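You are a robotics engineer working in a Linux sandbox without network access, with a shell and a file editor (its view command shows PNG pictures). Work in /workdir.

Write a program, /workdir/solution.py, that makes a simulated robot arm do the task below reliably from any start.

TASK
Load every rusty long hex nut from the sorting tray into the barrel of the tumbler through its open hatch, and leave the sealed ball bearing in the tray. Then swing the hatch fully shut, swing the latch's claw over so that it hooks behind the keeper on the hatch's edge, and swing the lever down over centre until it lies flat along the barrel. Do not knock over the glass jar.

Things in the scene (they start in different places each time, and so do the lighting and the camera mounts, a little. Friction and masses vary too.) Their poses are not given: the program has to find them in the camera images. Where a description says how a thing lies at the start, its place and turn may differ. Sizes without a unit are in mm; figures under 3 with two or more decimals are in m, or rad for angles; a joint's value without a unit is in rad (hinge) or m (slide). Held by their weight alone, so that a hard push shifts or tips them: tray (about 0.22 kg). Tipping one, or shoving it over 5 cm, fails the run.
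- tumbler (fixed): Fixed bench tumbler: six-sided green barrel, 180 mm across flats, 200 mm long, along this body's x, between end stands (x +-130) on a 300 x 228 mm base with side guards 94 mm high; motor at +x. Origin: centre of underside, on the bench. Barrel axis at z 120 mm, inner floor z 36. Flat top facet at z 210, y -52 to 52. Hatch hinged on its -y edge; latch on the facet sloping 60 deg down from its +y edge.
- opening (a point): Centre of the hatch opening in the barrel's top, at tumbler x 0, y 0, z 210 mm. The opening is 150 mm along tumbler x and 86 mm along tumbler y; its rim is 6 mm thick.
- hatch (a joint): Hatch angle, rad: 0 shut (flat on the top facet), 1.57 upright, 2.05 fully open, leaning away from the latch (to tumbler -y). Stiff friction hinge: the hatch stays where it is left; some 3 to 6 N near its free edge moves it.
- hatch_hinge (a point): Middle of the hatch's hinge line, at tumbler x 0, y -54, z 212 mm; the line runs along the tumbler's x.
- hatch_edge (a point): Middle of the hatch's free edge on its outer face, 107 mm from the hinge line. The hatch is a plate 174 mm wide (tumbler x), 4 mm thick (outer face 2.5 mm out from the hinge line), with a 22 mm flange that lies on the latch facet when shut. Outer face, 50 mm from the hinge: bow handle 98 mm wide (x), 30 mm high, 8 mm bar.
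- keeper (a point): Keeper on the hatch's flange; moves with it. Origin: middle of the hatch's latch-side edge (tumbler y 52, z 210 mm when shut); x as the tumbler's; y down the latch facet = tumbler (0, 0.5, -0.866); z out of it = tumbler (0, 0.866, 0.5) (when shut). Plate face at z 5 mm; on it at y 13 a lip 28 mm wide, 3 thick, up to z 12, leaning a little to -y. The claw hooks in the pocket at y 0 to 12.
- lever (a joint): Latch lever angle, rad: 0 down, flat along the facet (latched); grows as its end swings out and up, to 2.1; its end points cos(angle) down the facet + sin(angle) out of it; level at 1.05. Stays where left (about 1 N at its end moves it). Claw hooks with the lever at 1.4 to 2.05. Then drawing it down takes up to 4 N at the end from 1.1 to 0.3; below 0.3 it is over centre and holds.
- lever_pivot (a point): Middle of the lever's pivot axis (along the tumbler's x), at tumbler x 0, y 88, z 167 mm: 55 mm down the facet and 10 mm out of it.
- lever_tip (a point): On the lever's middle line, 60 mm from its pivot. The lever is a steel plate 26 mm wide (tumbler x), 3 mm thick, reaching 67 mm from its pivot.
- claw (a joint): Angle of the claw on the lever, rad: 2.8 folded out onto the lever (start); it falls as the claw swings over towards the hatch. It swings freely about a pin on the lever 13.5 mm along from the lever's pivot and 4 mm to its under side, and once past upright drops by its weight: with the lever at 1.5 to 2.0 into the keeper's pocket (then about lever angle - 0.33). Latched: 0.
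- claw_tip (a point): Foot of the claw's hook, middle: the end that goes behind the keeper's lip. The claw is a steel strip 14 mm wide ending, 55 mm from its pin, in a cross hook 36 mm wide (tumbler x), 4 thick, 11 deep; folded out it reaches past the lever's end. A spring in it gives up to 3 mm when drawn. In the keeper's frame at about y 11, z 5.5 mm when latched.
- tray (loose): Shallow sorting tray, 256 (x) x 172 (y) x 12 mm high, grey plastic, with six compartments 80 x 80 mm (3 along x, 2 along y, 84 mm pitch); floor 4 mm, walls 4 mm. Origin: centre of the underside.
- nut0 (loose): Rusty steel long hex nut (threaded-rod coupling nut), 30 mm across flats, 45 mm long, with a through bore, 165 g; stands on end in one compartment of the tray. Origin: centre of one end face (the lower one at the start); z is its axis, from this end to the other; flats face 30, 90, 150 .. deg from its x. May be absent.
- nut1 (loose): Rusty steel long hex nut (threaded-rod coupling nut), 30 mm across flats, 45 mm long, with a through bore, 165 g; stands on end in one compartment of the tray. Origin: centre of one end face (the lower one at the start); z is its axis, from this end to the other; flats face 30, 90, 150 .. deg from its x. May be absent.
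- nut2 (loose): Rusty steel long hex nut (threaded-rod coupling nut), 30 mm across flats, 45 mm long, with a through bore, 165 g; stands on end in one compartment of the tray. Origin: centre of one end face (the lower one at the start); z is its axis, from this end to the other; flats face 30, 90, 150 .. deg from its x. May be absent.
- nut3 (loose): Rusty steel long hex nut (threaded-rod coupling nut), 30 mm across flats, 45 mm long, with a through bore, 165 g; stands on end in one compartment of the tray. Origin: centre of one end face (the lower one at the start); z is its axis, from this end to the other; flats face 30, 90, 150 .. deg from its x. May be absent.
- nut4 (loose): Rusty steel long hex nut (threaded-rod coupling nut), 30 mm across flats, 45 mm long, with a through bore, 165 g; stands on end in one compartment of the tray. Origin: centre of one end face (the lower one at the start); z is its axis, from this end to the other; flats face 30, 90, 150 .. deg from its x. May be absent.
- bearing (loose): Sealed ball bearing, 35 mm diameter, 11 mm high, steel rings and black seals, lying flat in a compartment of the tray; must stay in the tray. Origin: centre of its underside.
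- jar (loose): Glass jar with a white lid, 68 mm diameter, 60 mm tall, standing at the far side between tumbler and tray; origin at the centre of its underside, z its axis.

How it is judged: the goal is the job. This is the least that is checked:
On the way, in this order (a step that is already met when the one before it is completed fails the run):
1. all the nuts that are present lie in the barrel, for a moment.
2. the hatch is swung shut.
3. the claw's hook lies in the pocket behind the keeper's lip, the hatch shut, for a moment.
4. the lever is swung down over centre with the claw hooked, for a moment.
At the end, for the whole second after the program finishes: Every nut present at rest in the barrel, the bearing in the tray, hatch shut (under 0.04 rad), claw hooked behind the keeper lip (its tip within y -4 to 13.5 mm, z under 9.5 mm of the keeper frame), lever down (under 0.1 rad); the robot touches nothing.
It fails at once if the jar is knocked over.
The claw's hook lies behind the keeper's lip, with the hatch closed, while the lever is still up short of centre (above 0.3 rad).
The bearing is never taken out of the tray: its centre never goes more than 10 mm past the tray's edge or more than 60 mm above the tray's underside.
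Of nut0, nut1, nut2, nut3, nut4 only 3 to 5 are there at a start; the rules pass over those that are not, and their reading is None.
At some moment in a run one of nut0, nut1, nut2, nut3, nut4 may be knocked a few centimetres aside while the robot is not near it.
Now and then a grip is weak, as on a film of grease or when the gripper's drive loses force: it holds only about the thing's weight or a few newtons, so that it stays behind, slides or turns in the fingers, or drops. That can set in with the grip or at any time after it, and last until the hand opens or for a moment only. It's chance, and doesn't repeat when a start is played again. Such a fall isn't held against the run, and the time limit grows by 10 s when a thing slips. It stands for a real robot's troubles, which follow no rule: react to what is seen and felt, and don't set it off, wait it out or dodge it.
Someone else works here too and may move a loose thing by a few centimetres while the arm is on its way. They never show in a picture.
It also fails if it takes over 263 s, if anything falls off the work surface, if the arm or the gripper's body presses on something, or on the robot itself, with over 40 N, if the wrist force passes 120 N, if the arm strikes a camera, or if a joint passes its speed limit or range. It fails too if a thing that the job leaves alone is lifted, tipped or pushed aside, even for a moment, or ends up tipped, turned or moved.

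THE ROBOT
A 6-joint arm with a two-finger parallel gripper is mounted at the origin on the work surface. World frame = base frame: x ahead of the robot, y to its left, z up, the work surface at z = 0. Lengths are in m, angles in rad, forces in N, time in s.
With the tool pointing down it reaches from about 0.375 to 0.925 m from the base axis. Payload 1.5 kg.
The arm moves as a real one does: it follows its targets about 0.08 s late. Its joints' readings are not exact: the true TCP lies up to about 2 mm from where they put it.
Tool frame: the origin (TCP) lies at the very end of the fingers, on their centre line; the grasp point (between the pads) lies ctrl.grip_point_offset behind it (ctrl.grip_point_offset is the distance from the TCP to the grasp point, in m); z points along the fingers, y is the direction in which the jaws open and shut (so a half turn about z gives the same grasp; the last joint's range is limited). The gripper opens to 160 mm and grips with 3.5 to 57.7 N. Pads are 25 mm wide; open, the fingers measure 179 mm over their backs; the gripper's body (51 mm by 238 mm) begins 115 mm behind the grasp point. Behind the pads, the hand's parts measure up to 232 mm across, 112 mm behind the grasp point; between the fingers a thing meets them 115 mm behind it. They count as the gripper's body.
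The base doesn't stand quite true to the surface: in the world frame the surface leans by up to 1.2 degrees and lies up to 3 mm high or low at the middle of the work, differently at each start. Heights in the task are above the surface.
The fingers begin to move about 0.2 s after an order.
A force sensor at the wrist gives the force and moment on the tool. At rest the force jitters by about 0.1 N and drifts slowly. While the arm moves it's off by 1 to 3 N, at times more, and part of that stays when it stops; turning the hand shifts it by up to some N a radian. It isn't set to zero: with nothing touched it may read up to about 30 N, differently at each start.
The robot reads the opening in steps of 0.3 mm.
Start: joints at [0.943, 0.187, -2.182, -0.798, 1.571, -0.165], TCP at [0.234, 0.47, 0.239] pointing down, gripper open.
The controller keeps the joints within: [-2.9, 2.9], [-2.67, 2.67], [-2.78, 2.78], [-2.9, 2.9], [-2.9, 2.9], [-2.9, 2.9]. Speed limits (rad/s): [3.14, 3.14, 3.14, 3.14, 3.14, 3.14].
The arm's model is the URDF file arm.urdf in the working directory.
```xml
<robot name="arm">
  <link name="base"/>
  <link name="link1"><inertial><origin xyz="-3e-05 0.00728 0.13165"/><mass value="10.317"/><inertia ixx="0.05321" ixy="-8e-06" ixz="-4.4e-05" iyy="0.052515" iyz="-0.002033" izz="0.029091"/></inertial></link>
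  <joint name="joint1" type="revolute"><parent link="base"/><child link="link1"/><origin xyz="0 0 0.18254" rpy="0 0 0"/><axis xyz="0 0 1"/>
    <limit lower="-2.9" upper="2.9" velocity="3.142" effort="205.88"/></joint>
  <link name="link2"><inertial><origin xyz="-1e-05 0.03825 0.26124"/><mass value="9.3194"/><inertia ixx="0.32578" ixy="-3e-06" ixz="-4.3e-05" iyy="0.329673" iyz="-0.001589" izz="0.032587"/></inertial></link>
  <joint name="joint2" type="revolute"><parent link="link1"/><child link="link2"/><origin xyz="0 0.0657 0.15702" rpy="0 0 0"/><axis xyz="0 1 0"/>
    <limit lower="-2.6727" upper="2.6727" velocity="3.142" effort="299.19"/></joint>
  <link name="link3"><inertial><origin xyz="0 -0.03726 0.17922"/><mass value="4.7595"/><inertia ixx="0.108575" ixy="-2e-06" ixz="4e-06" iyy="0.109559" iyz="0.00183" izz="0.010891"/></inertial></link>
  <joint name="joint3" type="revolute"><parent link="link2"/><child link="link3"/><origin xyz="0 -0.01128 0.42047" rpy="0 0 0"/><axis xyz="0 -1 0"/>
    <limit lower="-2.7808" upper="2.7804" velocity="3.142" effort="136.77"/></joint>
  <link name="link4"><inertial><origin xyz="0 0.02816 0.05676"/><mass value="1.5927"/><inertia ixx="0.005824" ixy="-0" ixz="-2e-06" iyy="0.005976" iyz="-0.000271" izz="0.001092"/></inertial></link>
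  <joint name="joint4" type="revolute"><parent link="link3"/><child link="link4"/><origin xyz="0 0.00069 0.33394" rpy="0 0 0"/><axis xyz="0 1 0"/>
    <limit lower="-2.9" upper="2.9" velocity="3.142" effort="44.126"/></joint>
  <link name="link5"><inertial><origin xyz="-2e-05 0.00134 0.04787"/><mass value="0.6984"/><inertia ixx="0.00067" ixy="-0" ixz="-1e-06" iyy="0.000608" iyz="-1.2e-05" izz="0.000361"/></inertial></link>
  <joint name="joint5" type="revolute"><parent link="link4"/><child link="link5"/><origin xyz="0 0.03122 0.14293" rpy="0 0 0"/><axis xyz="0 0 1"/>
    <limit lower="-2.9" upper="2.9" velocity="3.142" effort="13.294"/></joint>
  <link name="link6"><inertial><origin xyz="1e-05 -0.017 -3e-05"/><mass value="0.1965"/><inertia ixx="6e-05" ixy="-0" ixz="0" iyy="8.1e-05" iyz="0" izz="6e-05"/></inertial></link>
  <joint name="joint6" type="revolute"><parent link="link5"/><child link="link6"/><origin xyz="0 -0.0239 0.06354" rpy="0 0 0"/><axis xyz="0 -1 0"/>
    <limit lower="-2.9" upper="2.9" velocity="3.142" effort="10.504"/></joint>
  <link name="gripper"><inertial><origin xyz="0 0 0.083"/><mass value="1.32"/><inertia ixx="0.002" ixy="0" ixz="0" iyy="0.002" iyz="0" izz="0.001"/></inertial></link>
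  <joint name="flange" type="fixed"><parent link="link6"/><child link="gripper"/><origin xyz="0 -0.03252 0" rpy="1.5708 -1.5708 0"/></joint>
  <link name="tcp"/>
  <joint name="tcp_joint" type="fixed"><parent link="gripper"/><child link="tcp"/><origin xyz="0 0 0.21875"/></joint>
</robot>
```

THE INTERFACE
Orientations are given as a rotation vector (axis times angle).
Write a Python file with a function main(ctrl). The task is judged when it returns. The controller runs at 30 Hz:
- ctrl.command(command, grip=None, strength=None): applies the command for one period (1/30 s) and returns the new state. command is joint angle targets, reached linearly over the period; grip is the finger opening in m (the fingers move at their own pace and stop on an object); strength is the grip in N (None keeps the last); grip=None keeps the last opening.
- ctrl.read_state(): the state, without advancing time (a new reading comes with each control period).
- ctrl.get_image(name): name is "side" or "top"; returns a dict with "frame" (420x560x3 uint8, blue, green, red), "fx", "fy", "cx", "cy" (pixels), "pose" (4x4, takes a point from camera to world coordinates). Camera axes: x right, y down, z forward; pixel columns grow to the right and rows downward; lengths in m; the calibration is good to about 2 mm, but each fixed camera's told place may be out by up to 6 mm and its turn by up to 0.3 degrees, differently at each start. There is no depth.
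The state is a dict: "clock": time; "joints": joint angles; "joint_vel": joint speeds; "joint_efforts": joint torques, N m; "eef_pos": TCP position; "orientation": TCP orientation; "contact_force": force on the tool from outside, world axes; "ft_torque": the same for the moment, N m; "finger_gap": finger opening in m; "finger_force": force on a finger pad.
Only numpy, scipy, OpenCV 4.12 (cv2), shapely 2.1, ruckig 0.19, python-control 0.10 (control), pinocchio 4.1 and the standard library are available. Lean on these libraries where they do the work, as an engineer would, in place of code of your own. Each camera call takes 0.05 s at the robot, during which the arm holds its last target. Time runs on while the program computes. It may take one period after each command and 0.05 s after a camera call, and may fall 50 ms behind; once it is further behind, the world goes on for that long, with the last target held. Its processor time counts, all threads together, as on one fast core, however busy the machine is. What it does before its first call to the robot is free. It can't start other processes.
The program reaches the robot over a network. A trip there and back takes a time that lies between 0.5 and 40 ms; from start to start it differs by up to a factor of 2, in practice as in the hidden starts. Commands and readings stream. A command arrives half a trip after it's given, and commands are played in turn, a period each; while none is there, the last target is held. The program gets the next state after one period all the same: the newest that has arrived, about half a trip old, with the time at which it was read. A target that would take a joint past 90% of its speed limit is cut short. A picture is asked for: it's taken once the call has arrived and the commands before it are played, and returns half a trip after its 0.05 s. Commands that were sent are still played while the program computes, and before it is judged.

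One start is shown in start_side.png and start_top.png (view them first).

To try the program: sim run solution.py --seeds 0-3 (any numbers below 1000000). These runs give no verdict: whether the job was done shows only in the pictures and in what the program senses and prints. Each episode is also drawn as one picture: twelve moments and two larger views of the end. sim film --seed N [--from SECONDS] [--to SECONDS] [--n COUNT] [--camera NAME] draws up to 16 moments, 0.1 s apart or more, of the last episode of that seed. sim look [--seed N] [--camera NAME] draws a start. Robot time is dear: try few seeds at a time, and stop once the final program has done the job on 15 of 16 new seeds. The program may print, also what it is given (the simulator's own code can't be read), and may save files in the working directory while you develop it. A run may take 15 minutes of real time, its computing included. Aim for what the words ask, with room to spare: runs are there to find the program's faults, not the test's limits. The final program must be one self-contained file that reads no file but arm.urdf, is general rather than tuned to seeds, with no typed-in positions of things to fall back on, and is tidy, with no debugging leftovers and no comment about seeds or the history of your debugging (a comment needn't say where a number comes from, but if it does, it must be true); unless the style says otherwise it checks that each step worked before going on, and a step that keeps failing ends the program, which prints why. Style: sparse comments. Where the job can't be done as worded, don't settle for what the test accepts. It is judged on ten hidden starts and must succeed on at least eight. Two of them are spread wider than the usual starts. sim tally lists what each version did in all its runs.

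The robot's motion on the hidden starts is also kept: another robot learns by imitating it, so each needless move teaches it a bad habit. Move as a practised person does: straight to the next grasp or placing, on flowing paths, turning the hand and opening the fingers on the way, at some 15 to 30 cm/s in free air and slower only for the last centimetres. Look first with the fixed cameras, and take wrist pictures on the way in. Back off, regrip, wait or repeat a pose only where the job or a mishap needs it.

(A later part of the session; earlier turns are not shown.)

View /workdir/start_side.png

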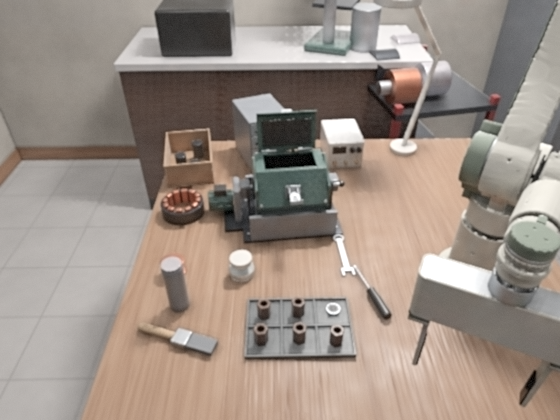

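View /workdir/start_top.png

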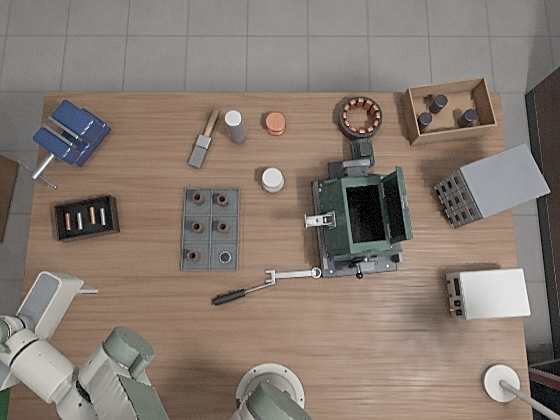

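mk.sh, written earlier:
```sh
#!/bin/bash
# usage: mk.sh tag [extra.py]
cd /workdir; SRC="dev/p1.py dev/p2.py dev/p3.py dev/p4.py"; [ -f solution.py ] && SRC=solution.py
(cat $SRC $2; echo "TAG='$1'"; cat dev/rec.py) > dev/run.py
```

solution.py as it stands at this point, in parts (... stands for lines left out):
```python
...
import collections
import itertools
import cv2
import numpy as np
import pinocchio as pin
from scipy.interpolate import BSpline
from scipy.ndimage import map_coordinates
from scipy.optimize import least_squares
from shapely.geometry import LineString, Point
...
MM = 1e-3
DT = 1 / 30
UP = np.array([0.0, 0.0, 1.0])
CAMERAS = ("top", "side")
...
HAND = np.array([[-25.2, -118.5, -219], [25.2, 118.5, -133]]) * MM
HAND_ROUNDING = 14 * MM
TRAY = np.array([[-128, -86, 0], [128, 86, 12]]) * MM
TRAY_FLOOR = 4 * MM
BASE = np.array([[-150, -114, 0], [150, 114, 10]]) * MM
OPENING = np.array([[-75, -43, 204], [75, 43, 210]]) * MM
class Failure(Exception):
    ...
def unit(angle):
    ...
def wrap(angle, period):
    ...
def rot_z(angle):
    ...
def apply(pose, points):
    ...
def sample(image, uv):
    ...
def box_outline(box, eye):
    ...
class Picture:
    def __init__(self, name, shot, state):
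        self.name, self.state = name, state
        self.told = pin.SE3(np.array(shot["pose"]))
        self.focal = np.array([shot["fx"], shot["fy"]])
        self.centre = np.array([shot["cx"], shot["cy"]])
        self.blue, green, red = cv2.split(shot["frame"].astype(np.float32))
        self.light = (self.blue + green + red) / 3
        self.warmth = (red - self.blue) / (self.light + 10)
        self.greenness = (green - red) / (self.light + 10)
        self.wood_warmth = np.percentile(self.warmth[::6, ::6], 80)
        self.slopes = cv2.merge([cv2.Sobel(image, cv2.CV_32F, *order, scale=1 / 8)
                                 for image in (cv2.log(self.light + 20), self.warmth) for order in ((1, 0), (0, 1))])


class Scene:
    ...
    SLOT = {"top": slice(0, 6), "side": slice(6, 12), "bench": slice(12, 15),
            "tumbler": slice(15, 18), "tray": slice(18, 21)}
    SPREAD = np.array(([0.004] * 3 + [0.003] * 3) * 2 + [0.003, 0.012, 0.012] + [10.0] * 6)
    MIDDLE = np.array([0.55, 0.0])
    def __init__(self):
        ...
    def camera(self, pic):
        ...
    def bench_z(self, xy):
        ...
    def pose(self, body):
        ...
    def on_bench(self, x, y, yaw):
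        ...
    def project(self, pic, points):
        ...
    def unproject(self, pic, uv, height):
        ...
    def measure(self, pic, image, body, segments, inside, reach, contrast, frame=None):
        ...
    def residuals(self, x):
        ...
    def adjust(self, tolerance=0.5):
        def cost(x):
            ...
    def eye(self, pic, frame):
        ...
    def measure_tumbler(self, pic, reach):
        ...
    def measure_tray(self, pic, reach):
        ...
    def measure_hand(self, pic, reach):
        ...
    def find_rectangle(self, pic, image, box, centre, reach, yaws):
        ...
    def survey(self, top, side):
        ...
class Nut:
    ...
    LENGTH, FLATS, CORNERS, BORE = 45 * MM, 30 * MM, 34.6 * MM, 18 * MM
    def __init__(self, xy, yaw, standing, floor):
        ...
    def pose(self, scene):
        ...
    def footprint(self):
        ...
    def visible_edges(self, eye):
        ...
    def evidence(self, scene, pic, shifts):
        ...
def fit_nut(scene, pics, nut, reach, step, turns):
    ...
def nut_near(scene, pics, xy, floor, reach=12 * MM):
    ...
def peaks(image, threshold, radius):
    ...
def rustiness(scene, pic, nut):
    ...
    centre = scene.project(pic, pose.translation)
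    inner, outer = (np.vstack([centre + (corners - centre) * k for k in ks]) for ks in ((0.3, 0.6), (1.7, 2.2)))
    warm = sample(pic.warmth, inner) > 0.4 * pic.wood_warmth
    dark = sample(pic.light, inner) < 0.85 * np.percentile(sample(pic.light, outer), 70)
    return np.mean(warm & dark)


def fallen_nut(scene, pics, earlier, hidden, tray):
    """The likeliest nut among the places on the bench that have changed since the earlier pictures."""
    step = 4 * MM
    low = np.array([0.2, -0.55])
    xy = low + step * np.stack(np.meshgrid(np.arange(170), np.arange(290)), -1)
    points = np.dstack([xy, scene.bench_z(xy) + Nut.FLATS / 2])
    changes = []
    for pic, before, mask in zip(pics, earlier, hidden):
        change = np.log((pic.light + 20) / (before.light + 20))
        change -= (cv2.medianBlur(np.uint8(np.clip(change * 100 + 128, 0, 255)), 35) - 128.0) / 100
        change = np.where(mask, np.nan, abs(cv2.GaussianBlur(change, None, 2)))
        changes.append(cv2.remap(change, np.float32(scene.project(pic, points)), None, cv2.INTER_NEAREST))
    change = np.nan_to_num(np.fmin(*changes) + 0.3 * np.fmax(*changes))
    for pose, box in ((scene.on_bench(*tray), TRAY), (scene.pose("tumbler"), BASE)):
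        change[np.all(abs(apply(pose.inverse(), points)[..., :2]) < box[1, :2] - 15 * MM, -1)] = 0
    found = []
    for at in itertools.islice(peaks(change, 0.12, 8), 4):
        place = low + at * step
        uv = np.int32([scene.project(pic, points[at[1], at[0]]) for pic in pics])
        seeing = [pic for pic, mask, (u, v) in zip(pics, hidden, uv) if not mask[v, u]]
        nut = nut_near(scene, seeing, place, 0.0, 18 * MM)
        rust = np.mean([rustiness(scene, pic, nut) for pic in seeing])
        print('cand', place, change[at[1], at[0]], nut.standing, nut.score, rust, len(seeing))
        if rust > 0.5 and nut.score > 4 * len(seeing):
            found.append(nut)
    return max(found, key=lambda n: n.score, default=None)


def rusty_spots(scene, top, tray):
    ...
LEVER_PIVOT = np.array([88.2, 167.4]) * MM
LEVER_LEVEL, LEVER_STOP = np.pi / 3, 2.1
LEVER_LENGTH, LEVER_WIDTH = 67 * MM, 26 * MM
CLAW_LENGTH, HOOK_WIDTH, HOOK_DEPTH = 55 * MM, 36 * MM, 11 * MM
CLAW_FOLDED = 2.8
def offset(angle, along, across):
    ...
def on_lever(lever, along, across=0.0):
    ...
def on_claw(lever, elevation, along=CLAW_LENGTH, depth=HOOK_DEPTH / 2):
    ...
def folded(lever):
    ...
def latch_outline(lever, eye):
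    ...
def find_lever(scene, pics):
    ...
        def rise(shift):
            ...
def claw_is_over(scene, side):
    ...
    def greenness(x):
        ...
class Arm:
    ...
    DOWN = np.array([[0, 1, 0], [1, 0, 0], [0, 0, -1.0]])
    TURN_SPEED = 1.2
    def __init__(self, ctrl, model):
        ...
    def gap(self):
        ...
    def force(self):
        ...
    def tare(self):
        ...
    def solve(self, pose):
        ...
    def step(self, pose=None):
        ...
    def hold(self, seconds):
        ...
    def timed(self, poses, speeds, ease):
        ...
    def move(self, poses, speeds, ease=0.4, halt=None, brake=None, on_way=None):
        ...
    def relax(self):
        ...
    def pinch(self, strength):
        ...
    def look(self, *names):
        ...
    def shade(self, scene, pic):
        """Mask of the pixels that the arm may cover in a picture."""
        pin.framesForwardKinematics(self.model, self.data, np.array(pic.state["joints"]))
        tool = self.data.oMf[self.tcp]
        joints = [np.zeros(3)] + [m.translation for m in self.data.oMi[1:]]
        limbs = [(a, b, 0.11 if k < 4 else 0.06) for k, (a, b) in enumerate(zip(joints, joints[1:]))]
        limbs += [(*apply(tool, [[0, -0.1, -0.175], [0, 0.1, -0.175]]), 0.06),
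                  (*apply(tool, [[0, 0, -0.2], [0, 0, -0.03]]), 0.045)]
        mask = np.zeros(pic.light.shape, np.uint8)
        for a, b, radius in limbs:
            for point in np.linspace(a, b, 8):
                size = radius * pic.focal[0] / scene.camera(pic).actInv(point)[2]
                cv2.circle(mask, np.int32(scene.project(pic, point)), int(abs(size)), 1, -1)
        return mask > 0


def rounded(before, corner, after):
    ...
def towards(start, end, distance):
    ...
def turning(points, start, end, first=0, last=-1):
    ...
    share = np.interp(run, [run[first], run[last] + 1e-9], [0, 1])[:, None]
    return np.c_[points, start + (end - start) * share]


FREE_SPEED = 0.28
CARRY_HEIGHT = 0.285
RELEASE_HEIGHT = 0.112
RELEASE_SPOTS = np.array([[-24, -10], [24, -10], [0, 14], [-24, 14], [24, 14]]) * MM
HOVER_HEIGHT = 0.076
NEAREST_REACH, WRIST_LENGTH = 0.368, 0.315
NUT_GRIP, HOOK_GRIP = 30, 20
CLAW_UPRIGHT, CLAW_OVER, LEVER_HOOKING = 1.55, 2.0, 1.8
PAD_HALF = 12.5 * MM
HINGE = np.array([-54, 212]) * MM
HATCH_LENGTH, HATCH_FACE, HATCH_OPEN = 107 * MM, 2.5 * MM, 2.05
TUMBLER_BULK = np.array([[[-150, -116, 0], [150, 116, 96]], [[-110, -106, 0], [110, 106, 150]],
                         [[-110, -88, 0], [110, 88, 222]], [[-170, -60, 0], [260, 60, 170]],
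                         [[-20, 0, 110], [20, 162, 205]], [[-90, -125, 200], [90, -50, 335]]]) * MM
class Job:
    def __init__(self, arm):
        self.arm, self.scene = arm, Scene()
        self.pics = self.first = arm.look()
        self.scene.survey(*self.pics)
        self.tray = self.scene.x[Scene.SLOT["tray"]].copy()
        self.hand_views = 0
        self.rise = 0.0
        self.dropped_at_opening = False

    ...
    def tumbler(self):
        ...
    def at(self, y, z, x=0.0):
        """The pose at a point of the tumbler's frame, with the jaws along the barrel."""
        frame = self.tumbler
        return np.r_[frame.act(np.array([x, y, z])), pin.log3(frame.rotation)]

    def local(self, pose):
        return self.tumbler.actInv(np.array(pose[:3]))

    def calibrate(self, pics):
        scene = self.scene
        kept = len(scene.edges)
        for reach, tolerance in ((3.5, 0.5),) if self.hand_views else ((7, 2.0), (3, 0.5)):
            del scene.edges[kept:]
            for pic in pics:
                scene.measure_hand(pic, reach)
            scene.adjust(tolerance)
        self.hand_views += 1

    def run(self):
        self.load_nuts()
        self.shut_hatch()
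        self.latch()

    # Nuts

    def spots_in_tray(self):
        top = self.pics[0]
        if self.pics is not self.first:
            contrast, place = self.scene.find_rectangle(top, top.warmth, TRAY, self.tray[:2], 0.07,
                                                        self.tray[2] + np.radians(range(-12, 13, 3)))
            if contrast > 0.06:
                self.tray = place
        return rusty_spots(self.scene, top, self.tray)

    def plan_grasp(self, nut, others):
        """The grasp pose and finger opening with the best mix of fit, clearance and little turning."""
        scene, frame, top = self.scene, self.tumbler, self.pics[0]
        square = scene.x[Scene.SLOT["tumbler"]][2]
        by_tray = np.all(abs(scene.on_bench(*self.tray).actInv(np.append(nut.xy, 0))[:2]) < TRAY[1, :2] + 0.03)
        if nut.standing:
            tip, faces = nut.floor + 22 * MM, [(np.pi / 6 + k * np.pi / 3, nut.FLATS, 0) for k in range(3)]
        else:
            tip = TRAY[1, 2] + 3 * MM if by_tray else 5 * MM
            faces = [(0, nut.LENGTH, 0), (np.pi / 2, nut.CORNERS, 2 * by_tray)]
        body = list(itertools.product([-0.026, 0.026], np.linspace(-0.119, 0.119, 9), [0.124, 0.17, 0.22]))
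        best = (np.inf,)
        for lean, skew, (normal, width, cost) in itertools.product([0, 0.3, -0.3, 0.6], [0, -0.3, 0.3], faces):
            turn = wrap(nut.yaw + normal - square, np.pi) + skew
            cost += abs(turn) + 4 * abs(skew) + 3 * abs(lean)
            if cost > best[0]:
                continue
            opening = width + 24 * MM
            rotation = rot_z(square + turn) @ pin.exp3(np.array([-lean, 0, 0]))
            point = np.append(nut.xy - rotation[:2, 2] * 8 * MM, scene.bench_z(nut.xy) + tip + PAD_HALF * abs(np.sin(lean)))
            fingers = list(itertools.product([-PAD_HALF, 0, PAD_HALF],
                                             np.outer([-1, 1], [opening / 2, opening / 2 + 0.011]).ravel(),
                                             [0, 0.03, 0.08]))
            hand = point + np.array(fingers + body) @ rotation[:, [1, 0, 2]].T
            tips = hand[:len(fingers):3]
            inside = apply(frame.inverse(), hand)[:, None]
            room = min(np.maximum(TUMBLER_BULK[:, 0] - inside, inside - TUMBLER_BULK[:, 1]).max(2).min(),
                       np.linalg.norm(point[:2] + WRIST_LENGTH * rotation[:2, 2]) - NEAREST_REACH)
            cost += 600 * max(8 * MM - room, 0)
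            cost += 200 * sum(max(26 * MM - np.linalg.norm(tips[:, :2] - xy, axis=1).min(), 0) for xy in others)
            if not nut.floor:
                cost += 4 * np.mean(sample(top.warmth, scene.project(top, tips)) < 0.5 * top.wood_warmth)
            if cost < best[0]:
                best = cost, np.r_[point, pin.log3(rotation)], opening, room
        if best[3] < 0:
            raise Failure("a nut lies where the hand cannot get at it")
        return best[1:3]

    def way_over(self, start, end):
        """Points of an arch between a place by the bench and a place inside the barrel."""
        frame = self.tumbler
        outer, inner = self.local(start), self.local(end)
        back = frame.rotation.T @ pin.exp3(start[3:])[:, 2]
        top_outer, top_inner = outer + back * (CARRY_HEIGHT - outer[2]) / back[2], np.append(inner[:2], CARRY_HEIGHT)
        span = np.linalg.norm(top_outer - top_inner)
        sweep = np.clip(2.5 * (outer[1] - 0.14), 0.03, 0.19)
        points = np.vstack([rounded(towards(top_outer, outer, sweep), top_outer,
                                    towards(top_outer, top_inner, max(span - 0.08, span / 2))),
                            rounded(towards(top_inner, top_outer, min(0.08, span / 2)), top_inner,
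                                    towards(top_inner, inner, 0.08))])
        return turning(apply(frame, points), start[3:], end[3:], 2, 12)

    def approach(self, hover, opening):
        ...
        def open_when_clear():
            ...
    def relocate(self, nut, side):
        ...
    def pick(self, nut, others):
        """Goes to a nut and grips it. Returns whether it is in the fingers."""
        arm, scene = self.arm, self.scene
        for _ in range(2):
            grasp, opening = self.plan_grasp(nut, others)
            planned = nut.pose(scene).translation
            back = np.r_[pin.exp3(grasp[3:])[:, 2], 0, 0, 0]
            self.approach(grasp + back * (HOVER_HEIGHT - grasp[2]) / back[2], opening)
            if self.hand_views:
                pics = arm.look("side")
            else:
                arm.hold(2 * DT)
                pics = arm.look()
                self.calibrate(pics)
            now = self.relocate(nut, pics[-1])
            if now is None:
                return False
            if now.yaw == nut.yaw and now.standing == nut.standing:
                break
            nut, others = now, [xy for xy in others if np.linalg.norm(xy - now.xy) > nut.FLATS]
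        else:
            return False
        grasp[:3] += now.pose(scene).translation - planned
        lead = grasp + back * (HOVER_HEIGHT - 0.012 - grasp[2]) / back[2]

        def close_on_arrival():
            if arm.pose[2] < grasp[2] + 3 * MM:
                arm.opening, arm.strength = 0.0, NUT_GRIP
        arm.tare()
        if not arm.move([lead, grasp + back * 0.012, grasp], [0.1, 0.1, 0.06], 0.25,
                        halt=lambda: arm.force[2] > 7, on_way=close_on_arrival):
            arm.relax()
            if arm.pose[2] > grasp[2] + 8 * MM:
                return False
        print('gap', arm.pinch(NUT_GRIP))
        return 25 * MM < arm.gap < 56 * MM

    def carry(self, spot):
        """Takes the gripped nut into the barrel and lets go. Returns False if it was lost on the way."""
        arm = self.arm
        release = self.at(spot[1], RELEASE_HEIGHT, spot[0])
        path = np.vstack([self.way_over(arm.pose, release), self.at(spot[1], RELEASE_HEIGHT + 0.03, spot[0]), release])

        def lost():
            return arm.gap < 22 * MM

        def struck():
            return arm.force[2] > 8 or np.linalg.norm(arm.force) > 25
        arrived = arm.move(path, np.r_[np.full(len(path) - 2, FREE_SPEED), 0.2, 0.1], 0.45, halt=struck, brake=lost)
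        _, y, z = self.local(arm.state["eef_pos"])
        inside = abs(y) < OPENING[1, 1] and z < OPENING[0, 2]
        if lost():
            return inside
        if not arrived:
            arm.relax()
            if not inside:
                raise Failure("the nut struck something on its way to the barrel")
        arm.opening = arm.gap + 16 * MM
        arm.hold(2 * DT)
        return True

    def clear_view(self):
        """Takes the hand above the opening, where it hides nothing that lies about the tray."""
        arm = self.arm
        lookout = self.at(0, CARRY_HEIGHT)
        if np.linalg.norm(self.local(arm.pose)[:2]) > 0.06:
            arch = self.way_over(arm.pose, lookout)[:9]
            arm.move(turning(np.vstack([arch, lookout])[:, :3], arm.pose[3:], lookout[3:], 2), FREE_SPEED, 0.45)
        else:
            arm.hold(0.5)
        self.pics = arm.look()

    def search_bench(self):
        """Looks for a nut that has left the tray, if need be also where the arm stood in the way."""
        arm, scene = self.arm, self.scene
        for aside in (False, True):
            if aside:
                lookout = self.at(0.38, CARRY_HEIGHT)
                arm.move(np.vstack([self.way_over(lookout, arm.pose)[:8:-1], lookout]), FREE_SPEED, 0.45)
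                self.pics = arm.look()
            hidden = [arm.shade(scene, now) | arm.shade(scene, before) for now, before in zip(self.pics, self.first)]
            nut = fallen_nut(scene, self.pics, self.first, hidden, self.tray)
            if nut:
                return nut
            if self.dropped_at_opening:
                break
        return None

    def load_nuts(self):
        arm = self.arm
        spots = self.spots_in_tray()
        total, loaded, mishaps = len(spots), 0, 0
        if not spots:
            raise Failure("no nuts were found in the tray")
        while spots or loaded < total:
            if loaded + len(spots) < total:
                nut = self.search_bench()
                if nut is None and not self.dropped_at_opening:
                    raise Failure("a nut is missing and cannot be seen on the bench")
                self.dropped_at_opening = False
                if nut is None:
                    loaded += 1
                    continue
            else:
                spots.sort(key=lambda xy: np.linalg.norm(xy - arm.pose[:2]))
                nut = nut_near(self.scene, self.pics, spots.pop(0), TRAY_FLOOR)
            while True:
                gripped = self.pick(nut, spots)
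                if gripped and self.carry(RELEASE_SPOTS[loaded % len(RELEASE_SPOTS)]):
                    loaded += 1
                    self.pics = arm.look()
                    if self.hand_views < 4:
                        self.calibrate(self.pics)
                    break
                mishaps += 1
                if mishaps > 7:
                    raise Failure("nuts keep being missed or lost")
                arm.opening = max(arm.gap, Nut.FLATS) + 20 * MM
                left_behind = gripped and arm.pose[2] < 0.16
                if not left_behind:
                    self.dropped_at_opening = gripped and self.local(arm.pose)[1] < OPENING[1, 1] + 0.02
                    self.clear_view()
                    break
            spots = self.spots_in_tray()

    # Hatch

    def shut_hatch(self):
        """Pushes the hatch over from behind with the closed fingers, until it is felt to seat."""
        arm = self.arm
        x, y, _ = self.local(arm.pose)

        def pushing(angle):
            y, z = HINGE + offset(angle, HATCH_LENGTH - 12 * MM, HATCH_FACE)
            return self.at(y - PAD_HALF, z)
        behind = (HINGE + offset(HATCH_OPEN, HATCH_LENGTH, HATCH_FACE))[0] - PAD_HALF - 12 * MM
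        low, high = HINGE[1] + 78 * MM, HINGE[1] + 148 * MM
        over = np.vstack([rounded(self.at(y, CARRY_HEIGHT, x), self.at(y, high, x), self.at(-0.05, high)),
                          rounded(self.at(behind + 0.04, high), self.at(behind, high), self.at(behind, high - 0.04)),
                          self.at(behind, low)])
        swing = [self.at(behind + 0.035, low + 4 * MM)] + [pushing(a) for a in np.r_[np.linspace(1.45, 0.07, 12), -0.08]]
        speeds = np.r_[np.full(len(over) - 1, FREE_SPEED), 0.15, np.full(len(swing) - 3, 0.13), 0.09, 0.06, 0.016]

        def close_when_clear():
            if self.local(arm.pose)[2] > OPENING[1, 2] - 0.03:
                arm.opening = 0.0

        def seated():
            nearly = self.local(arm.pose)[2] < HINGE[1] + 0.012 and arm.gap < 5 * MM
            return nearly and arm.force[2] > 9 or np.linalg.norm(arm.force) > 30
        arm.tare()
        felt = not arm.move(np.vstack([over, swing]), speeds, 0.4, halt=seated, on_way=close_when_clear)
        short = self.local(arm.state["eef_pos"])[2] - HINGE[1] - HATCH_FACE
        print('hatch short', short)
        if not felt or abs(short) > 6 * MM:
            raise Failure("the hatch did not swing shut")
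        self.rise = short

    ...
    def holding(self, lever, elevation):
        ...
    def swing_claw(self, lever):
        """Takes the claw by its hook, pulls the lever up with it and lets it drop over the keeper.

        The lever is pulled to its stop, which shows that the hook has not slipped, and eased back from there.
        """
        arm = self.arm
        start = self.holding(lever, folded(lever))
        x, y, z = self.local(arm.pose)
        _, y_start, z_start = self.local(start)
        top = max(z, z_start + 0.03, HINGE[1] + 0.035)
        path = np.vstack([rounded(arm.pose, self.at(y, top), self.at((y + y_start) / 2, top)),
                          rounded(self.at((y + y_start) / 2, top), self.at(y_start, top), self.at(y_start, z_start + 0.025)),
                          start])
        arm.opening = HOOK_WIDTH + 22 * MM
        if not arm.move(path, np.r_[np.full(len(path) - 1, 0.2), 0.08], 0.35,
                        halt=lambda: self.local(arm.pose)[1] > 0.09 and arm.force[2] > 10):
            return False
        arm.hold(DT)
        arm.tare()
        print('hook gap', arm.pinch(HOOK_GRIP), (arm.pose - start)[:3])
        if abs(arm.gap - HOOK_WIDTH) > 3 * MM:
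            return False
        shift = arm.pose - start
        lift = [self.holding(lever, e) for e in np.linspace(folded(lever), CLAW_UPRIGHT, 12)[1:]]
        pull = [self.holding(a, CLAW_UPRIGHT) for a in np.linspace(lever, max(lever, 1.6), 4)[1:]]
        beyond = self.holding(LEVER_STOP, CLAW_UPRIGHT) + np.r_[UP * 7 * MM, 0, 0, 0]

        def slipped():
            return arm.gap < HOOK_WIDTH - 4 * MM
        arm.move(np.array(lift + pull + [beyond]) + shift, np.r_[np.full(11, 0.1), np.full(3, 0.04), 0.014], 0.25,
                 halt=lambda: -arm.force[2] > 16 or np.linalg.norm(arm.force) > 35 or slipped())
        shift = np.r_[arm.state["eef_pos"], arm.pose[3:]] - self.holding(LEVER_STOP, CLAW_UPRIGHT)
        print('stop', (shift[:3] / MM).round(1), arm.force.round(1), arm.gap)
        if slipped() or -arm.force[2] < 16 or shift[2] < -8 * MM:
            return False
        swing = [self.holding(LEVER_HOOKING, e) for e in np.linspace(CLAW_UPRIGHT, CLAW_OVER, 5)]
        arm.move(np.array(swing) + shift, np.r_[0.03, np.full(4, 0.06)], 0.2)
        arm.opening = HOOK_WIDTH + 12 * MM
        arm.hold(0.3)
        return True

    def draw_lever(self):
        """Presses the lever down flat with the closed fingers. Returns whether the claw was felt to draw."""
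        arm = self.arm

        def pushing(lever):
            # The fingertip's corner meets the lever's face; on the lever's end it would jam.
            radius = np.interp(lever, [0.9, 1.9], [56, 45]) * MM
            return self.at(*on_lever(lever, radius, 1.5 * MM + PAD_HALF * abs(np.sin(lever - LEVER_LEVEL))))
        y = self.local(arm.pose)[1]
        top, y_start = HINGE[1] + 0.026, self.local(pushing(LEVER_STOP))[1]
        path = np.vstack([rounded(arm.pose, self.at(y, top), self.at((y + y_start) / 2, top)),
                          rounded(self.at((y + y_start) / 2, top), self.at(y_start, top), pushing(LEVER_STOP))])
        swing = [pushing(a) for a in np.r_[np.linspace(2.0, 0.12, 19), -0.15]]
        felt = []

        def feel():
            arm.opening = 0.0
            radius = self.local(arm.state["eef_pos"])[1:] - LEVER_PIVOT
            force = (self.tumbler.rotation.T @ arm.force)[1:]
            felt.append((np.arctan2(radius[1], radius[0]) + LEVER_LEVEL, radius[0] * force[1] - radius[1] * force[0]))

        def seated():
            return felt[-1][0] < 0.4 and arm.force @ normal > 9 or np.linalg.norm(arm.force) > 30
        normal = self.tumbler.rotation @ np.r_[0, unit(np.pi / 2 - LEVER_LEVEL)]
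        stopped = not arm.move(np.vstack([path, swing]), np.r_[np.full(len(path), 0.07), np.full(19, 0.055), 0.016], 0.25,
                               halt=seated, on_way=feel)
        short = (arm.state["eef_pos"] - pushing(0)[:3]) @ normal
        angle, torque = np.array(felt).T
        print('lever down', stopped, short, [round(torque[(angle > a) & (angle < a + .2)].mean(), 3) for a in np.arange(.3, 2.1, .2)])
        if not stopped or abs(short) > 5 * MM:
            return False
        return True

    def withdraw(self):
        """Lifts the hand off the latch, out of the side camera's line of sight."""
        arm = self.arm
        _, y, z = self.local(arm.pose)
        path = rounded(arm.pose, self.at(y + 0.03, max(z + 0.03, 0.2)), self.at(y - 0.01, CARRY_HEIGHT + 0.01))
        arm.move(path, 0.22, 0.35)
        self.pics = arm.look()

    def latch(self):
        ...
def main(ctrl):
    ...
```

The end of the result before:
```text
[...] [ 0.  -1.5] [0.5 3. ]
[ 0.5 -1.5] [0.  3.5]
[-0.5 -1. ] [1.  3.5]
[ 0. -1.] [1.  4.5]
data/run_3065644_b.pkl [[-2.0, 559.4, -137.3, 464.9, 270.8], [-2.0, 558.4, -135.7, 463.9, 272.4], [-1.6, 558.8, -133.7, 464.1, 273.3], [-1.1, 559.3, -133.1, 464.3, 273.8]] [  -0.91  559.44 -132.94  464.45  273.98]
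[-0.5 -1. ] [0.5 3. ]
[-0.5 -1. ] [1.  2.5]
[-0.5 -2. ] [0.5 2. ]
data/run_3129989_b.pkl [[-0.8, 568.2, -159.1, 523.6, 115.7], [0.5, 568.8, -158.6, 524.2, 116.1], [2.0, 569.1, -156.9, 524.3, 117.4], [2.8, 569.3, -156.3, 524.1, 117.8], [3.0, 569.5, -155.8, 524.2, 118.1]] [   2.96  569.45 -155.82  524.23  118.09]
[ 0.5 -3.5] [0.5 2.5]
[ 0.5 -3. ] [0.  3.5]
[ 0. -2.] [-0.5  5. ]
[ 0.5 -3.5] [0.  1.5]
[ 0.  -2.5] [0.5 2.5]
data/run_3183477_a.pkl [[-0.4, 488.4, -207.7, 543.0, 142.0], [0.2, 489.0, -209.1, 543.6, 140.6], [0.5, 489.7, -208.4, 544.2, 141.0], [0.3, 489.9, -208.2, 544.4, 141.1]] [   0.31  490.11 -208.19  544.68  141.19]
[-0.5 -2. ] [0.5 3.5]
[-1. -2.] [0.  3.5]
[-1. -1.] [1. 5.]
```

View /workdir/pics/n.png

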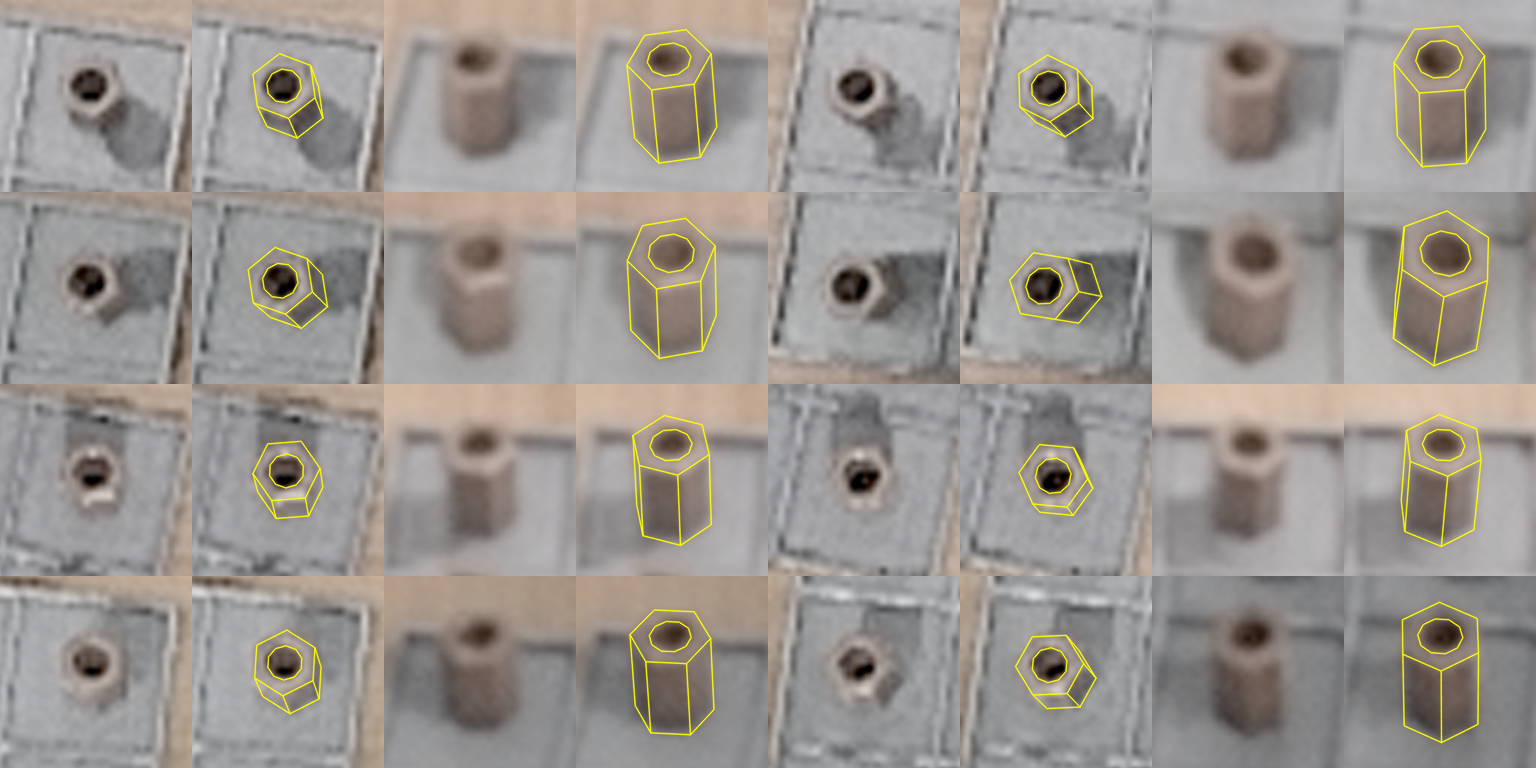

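```bash
cd /workdir; python - <<'E'
s=open('solution.py').read()
def rep(a,b):
    global s
    assert s.count(a)==1,(s.count(a),a);s=s.replace(a,b)
def sub(a,b,new):
    global s
    i=s.index(a);j=s.index(b,i);s=s[:i]+new+s[j:]
rep("[[-24, -10], [24, -10], [0, 14], [-24, 14], [24, 14]]","[[0, 0], [-34, -18], [34, -18], [-34, 18], [34, 18]]")
rep("NUT_GRIP, HOOK_GRIP = 30, 20","NUT_GRIP, HOOK_GRIP = 30, 32")
rep("""top_outer, top_inner = outer + back * (CARRY_HEIGHT - outer[2]) / back[2], np.append(inner[:2], CARRY_HEIGHT)
""","""top_outer = outer + back * (CARRY_HEIGHT - outer[2]) / back[2]
        top_inner = np.array([inner[0] / 2, 0, CARRY_HEIGHT])
        entry = np.append(top_inner[:2], max(inner[2], OPENING[0, 2]))
""")
rep("""top_inner,
                                    towards(top_inner, inner, 0.08))])""","top_inner, entry)])")
rep("""        release = self.at(spot[1], RELEASE_HEIGHT, spot[0])
        path = np.vstack([self.way_over(arm.pose, release), self.at(spot[1], RELEASE_HEIGHT + 0.03, spot[0]), release])
""","""        x, y = spot[0] - np.sign(spot[0]) * (arm.gap - Nut.FLATS) / 2, spot[1]
        release = self.at(y, RELEASE_HEIGHT, x)
        path = np.vstack([self.way_over(arm.pose, release), self.at(0.7 * y, RELEASE_HEIGHT + 0.03, 0.85 * x), release])
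""")
rep("arm.opening = arm.gap + 16 * MM","arm.opening = arm.gap + 10 * MM")
rep("""        arm.tare()
        felt = not""","        felt = not")
rep("rounded(self.at(y, CARRY_HEIGHT, x), self.at(y, high, x), self.at(-0.05, high))","rounded(self.at(0, CARRY_HEIGHT), self.at(0, high), self.at(-0.05, high))")
rep("        x, y, _ = self.local(arm.pose)\n\n        def pushing(angle)","\n        def pushing(angle)")
rep("""halt=lambda: -arm.force[2] > 16 or np.linalg.norm(arm.force) > 35 or slipped())""","""halt=lambda: stopped() or np.linalg.norm(arm.force) > 40 or slipped())""")
rep("""            return arm.gap < HOOK_WIDTH - 4 * MM
""","""            return arm.gap < HOOK_WIDTH - 4 * MM

        def stopped():
            return arm.pose[2] > beyond[2] - 14 * MM and -arm.force[2] > 15
""")
rep("if slipped() or -arm.force[2] < 16 or shift[2] < -8 * MM:","if slipped() or not stopped():")
rep("UP * 7 * MM","UP * 8 * MM");rep("beyond[2] - 14 * MM","beyond[2] - 13 * MM")
sub("        print('lever down'","    def withdraw","""        tension = torque[(angle > 0.5) & (angle < 1.1)].mean() - torque[(angle > 1.3) & (angle < 1.7)].mean()
        k = np.argmax(np.convolve(torque > 0.035, np.ones(6), 'valid') == 6); print('lever down', stopped, short, tension, 'first', angle[k] - .22)
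        return abs(short) < 5 * MM and tension > 0.04

""")
rep("        angle, torque = np.array(felt).T\n","        if not stopped or felt[-1][0] > 0.4:\n            return False\n        angle, torque = np.array(felt).T\n")
sub("    def spots_in_tray","    def plan_grasp",'''    def seeing(self, xy):
        """Those of the latest pictures in which the arm does not hide a place on the bench."""
        point = np.append(xy, self.scene.bench_z(xy) + Nut.FLATS)
        return [pic for pic in self.pics if not sample(pic.hidden, self.scene.project(pic, point))]

    def spots_in_tray(self, known):
        """Rough places of the nuts in the tray; where the arm hides it from above, the known ones."""
        top = self.pics[0]
        if self.pics is not self.first:
            contrast, place = self.scene.find_rectangle(top, top.warmth, TRAY, self.tray[:2], 0.07,
                                                        self.tray[2] + np.radians(range(-12, 13, 3)))
            if contrast > 0.06:
                self.tray = place
        return ([xy for xy in rusty_spots(self.scene, top, self.tray) if top in self.seeing(xy)]
                + [xy for xy in known if top not in self.seeing(xy)])

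''')
s=s.replace("self.pics = arm.look()","self.look()")
rep("""        self.pics = self.first = arm.look()
""","""        self.look()
        self.first = self.pics
""")
rep("    def calibrate(self, pics):",'''    def look(self):
        self.pics = self.arm.look()
        for pic in self.pics:
            pic.hidden = self.arm.shade(self.scene, pic)

    def calibrate(self, pics):''')
rep("        return mask > 0\n","        return mask\n")
rep("0.11 if k < 4 else 0.06","(0.11, 0.12, 0.12, 0.08, 0.055, 0.05)[k]")
rep("""            hidden = [arm.shade(scene, now) | arm.shade(scene, before) for now, before in zip(self.pics, self.first)]
            nut = fallen_nut(scene, self.pics, self.first, hidden, self.tray)""","""            nut = fallen_nut(scene, self.pics, self.first, self.tray)""")
rep("def fallen_nut(scene, pics, earlier, hidden, tray):","def fallen_nut(scene, pics, earlier, tray):")
rep("    changes = []\n","    hidden = [pic.hidden | before.hidden for pic, before in zip(pics, earlier)]\n    changes = []\n")
rep("        spots = self.spots_in_tray()\n        total","        spots = self.spots_in_tray([])\n        total")
rep("            spots = self.spots_in_tray()\n","            spots = self.spots_in_tray(spots if gripped else spots + [nut.xy] * bool(nut.floor))\n")
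rep("nut = nut_near(self.scene, self.pics, spots.pop(0), TRAY_FLOOR)","xy = spots.pop(0)\n                nut = nut_near(self.scene, self.seeing(xy) or self.pics, xy, TRAY_FLOOR)")
rep("self.name, self.state = name, state","self.name, self.state, self.hidden = name, state, None")
open('solution.py','w').write(s)
E
cat > dev/touch.py <<'E'
def shut(self):
    arm=self.arm;sc=self.scene
    T=sc.on_bench(*self.tray)
    p=self.nut0+0;p[2]=sc.bench_z(p)+.076;self.approach(p,0.0);arm.hold(.2);arm.tare()
    arm.move([p-[0,0,.06,0,0,0],p-[0,0,.085,0,0,0]],[.1,.01],.2,halt=lambda:arm.force[2]>4)
    print('floor',arm.state['eef_pos'][2]-sc.bench_z(p))
    arm.move([p],.1);raise Failure('dev')
Job.shut_hatch=shut
_pick=Job.pick
def pick(self,nut,o):
    if not hasattr(self,'nut0'):
        T=self.scene.on_bench(*self.tray);l=T.actInv(np.append(nut.xy,0))
        self.nut0=np.r_[T.act(np.array([round(l[0]/.084)*.084,np.sign(l[1])*.042,0])),0,0,0]
    return _pick(self,nut,o)
Job.pick=pick
E
(cat dev/drop.py dev/touch.py; echo "DROPS=[('z',.045),('z',.15),None,('y',.2),None,('y',.1)]") > dev/x.py; dev/mk.sh c dev/x.py; time sim run dev/run.py --seeds 6-7
```

```text
seed 6: stopped at 0.17 s: the program stopped with an error, or used up its computing time (0.17 s)
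  peaks (forces smoothed over 0.04 s; joint_speed as a share of its limit): {'wrist_N': 0.03, 'joint_speed': 0.0}
  printed:
    Traceback (most recent call last):
      File "/workdir/dev/run.py", line 1097, in main
        try:_main(r)
            ~~~~~^^^
      File "/workdir/dev/run.py", line 1036, in main
        Job(Arm(ctrl, model)).run()
        ~~~~~~~~~~~~~~~~~~~~~~~~~^^
      File "/workdir/dev/run.py", line 1091, in run
        JOB.append(self);_run(self)
                         ~~~~^^^^^^
      File "/workdir/dev/run.py", line 663, in run
        self.load_nuts()
        ~~~~~~~~~~~~~~^^
      File "/workdir/dev/run.py", line 852, in load_nuts
        spots = self.spots_in_tray([])
      File "/workdir/dev/run.py", line 682, in spots_in_tray
        return ([xy for xy in rusty_spots(self.scene, top, self.tray) if top in self.seeing(xy)]
                                                                                ~~~~~~~~~~~^^^^
      File "/workdir/dev/run.py", line 672, in seeing
        return [pic for pic in self.pics if not sample(pic.hidden, self.scene.project(pic, point))]
                                                ~~~~~~^^^^^^^^^^^^^^^^^^^^^^^^^^^^^^^^^^^^^^^^^^^^
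      File "/workdir/dev/run.py", line 50, in sample
        return map_coordinates(image, [uv[..., 1], uv[..., 0]], order=1, mode="nearest")
    RuntimeError: input and output rank must be > 0
    data/run_3522821_c.pkl
seed 7: stopped at 0.17 s: the program stopped with an error, or used up its computing time (0.17 s)
  peaks (forces smoothed over 0.04 s; joint_speed as a share of its limit): {'wrist_N': 0.11, 'joint_speed': 0.0}
  printed:
    Traceback (most recent call last):
      File "/workdir/dev/run.py", line 1097, in main
        try:_main(r)
            ~~~~~^^^
      File "/workdir/dev/run.py", line 1036, in main
        Job(Arm(ctrl, model)).run()
        ~~~~~~~~~~~~~~~~~~~~~~~~~^^
      File "/workdir/dev/run.py", line 1091, in run
        JOB.append(self);_run(self)
                         ~~~~^^^^^^
      File "/workdir/dev/run.py", line 663, in run
        self.load_nuts()
        ~~~~~~~~~~~~~~^^
      File "/workdir/dev/run.py", line 852, in load_nuts
        spots = self.spots_in_tray([])
      File "/workdir/dev/run.py", line 682, in spots_in_tray
        return ([xy for xy in rusty_spots(self.scene, top, self.tray) if top in self.seeing(xy)]
                                                                                ~~~~~~~~~~~^^^^
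      File "/workdir/dev/run.py", line 672, in seeing
        return [pic for pic in self.pics if not sample(pic.hidden, self.scene.project(pic, point))]
                                                ~~~~~~^^^^^^^^^^^^^^^^^^^^^^^^^^^^^^^^^^^^^^^^^^^^
      File "/workdir/dev/run.py", line 50, in sample
        return map_coordinates(image, [uv[..., 1], uv[..., 0]], order=1, mode="nearest")
    RuntimeError: input and output rank must be > 0
    data/run_2805160_c.pkl
2 run

real	0m1.898s
user	0m0.035s
sys	0m0.004s
```

```bash
cd /workdir; python - <<'E'
s=open('solution.py').read()
s=s.replace("""    return map_coordinates(image, [uv[..., 1], uv[..., 0]], order=1, mode="nearest")""","""    return map_coordinates(image, uv.reshape(-1, 2).T[::-1], order=1, mode="nearest").reshape(uv.shape[:-1])""")
s=s.replace("""        uv = np.int32([scene.project(pic, points[at[1], at[0]]) for pic in pics])
        seeing = [pic for pic, mask, (u, v) in zip(pics, hidden, uv) if not mask[v, u]]
""","""        seeing = [pic for pic, seen in zip(pics, changes) if not np.isnan(seen[at[1], at[0]])]
""").replace("None, cv2.INTER_NEAREST))","None, cv2.INTER_NEAREST,\n                                 borderValue=np.nan))")
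open('solution.py','w').write(s)
E
wc -l solution.py; dev/mk.sh c dev/x.py; time sim run dev/run.py --seeds 6
```

```text
1040 solution.py
seed 6: ran (17.01 s, 1.01 s of it while the program computed)
  peaks (forces smoothed over 0.04 s; joint_speed as a share of its limit): {'wrist_N': 3.71, 'joint_speed': 0.46}
  printed:
    reloc True 22 19 1.0 [-2. -1.]
    gap 0.030008
    DROP ('z', 0.045) [-0.102  0.367  0.052]
    cand [0.352 0.25 ] 0.8510567 True 17.021260660485375 0.9110970996216898 2
    cand [0.576 0.538] 0.3994781 False 3.234035690404925 0.03278688524590164 1
    cand [0.348 0.218] 0.37324113 False 4.669254594990258 0.4959016393442623 2
    cand [0.56  0.602] 0.33996427 False 3.214037632157011 0.09836065573770492 1
    reloc True 17 18 0.93 [0. 0.]
    gap 0.030008
    DROP ('z', 0.15) [-0.174  0.353  0.155]
    cand [0.2   0.106] 0.6353534 True 5.67984767662672 0.4180327868852459 1
    cand [0.332 0.17 ] 0.62389123 True -15.003509447710423 0.3483606557377049 2
    cand [0.576 0.538] 0.40327543 False 3.319318471722591 0.09836065573770492 1
    cand [0.324 0.202] 0.3733577 False -3.8172356068216162 0.8988095238095238 2
    cand [0.328 0.186] 0.8277376 False -5.591147561405599 0.9590163934426229 1
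    cand [0.432 0.27 ] 0.62008953 False -2.0028545774245416 0.0 1
    cand [0.344 0.154] 0.54326075 False -16.099297483118185 0.0 2
    cand [0.224 0.29 ] 0.5297018 False -13.413719888736432 0.0 1
    Stopped: a nut is missing and cannot be seen on the bench
    data/run_3522821_c.pkl
seed 6 drawn, picture: /workdir/pics/film_33_6.png
1 run

real	0m23.581s
user	0m0.030s
sys	0m0.004s
```

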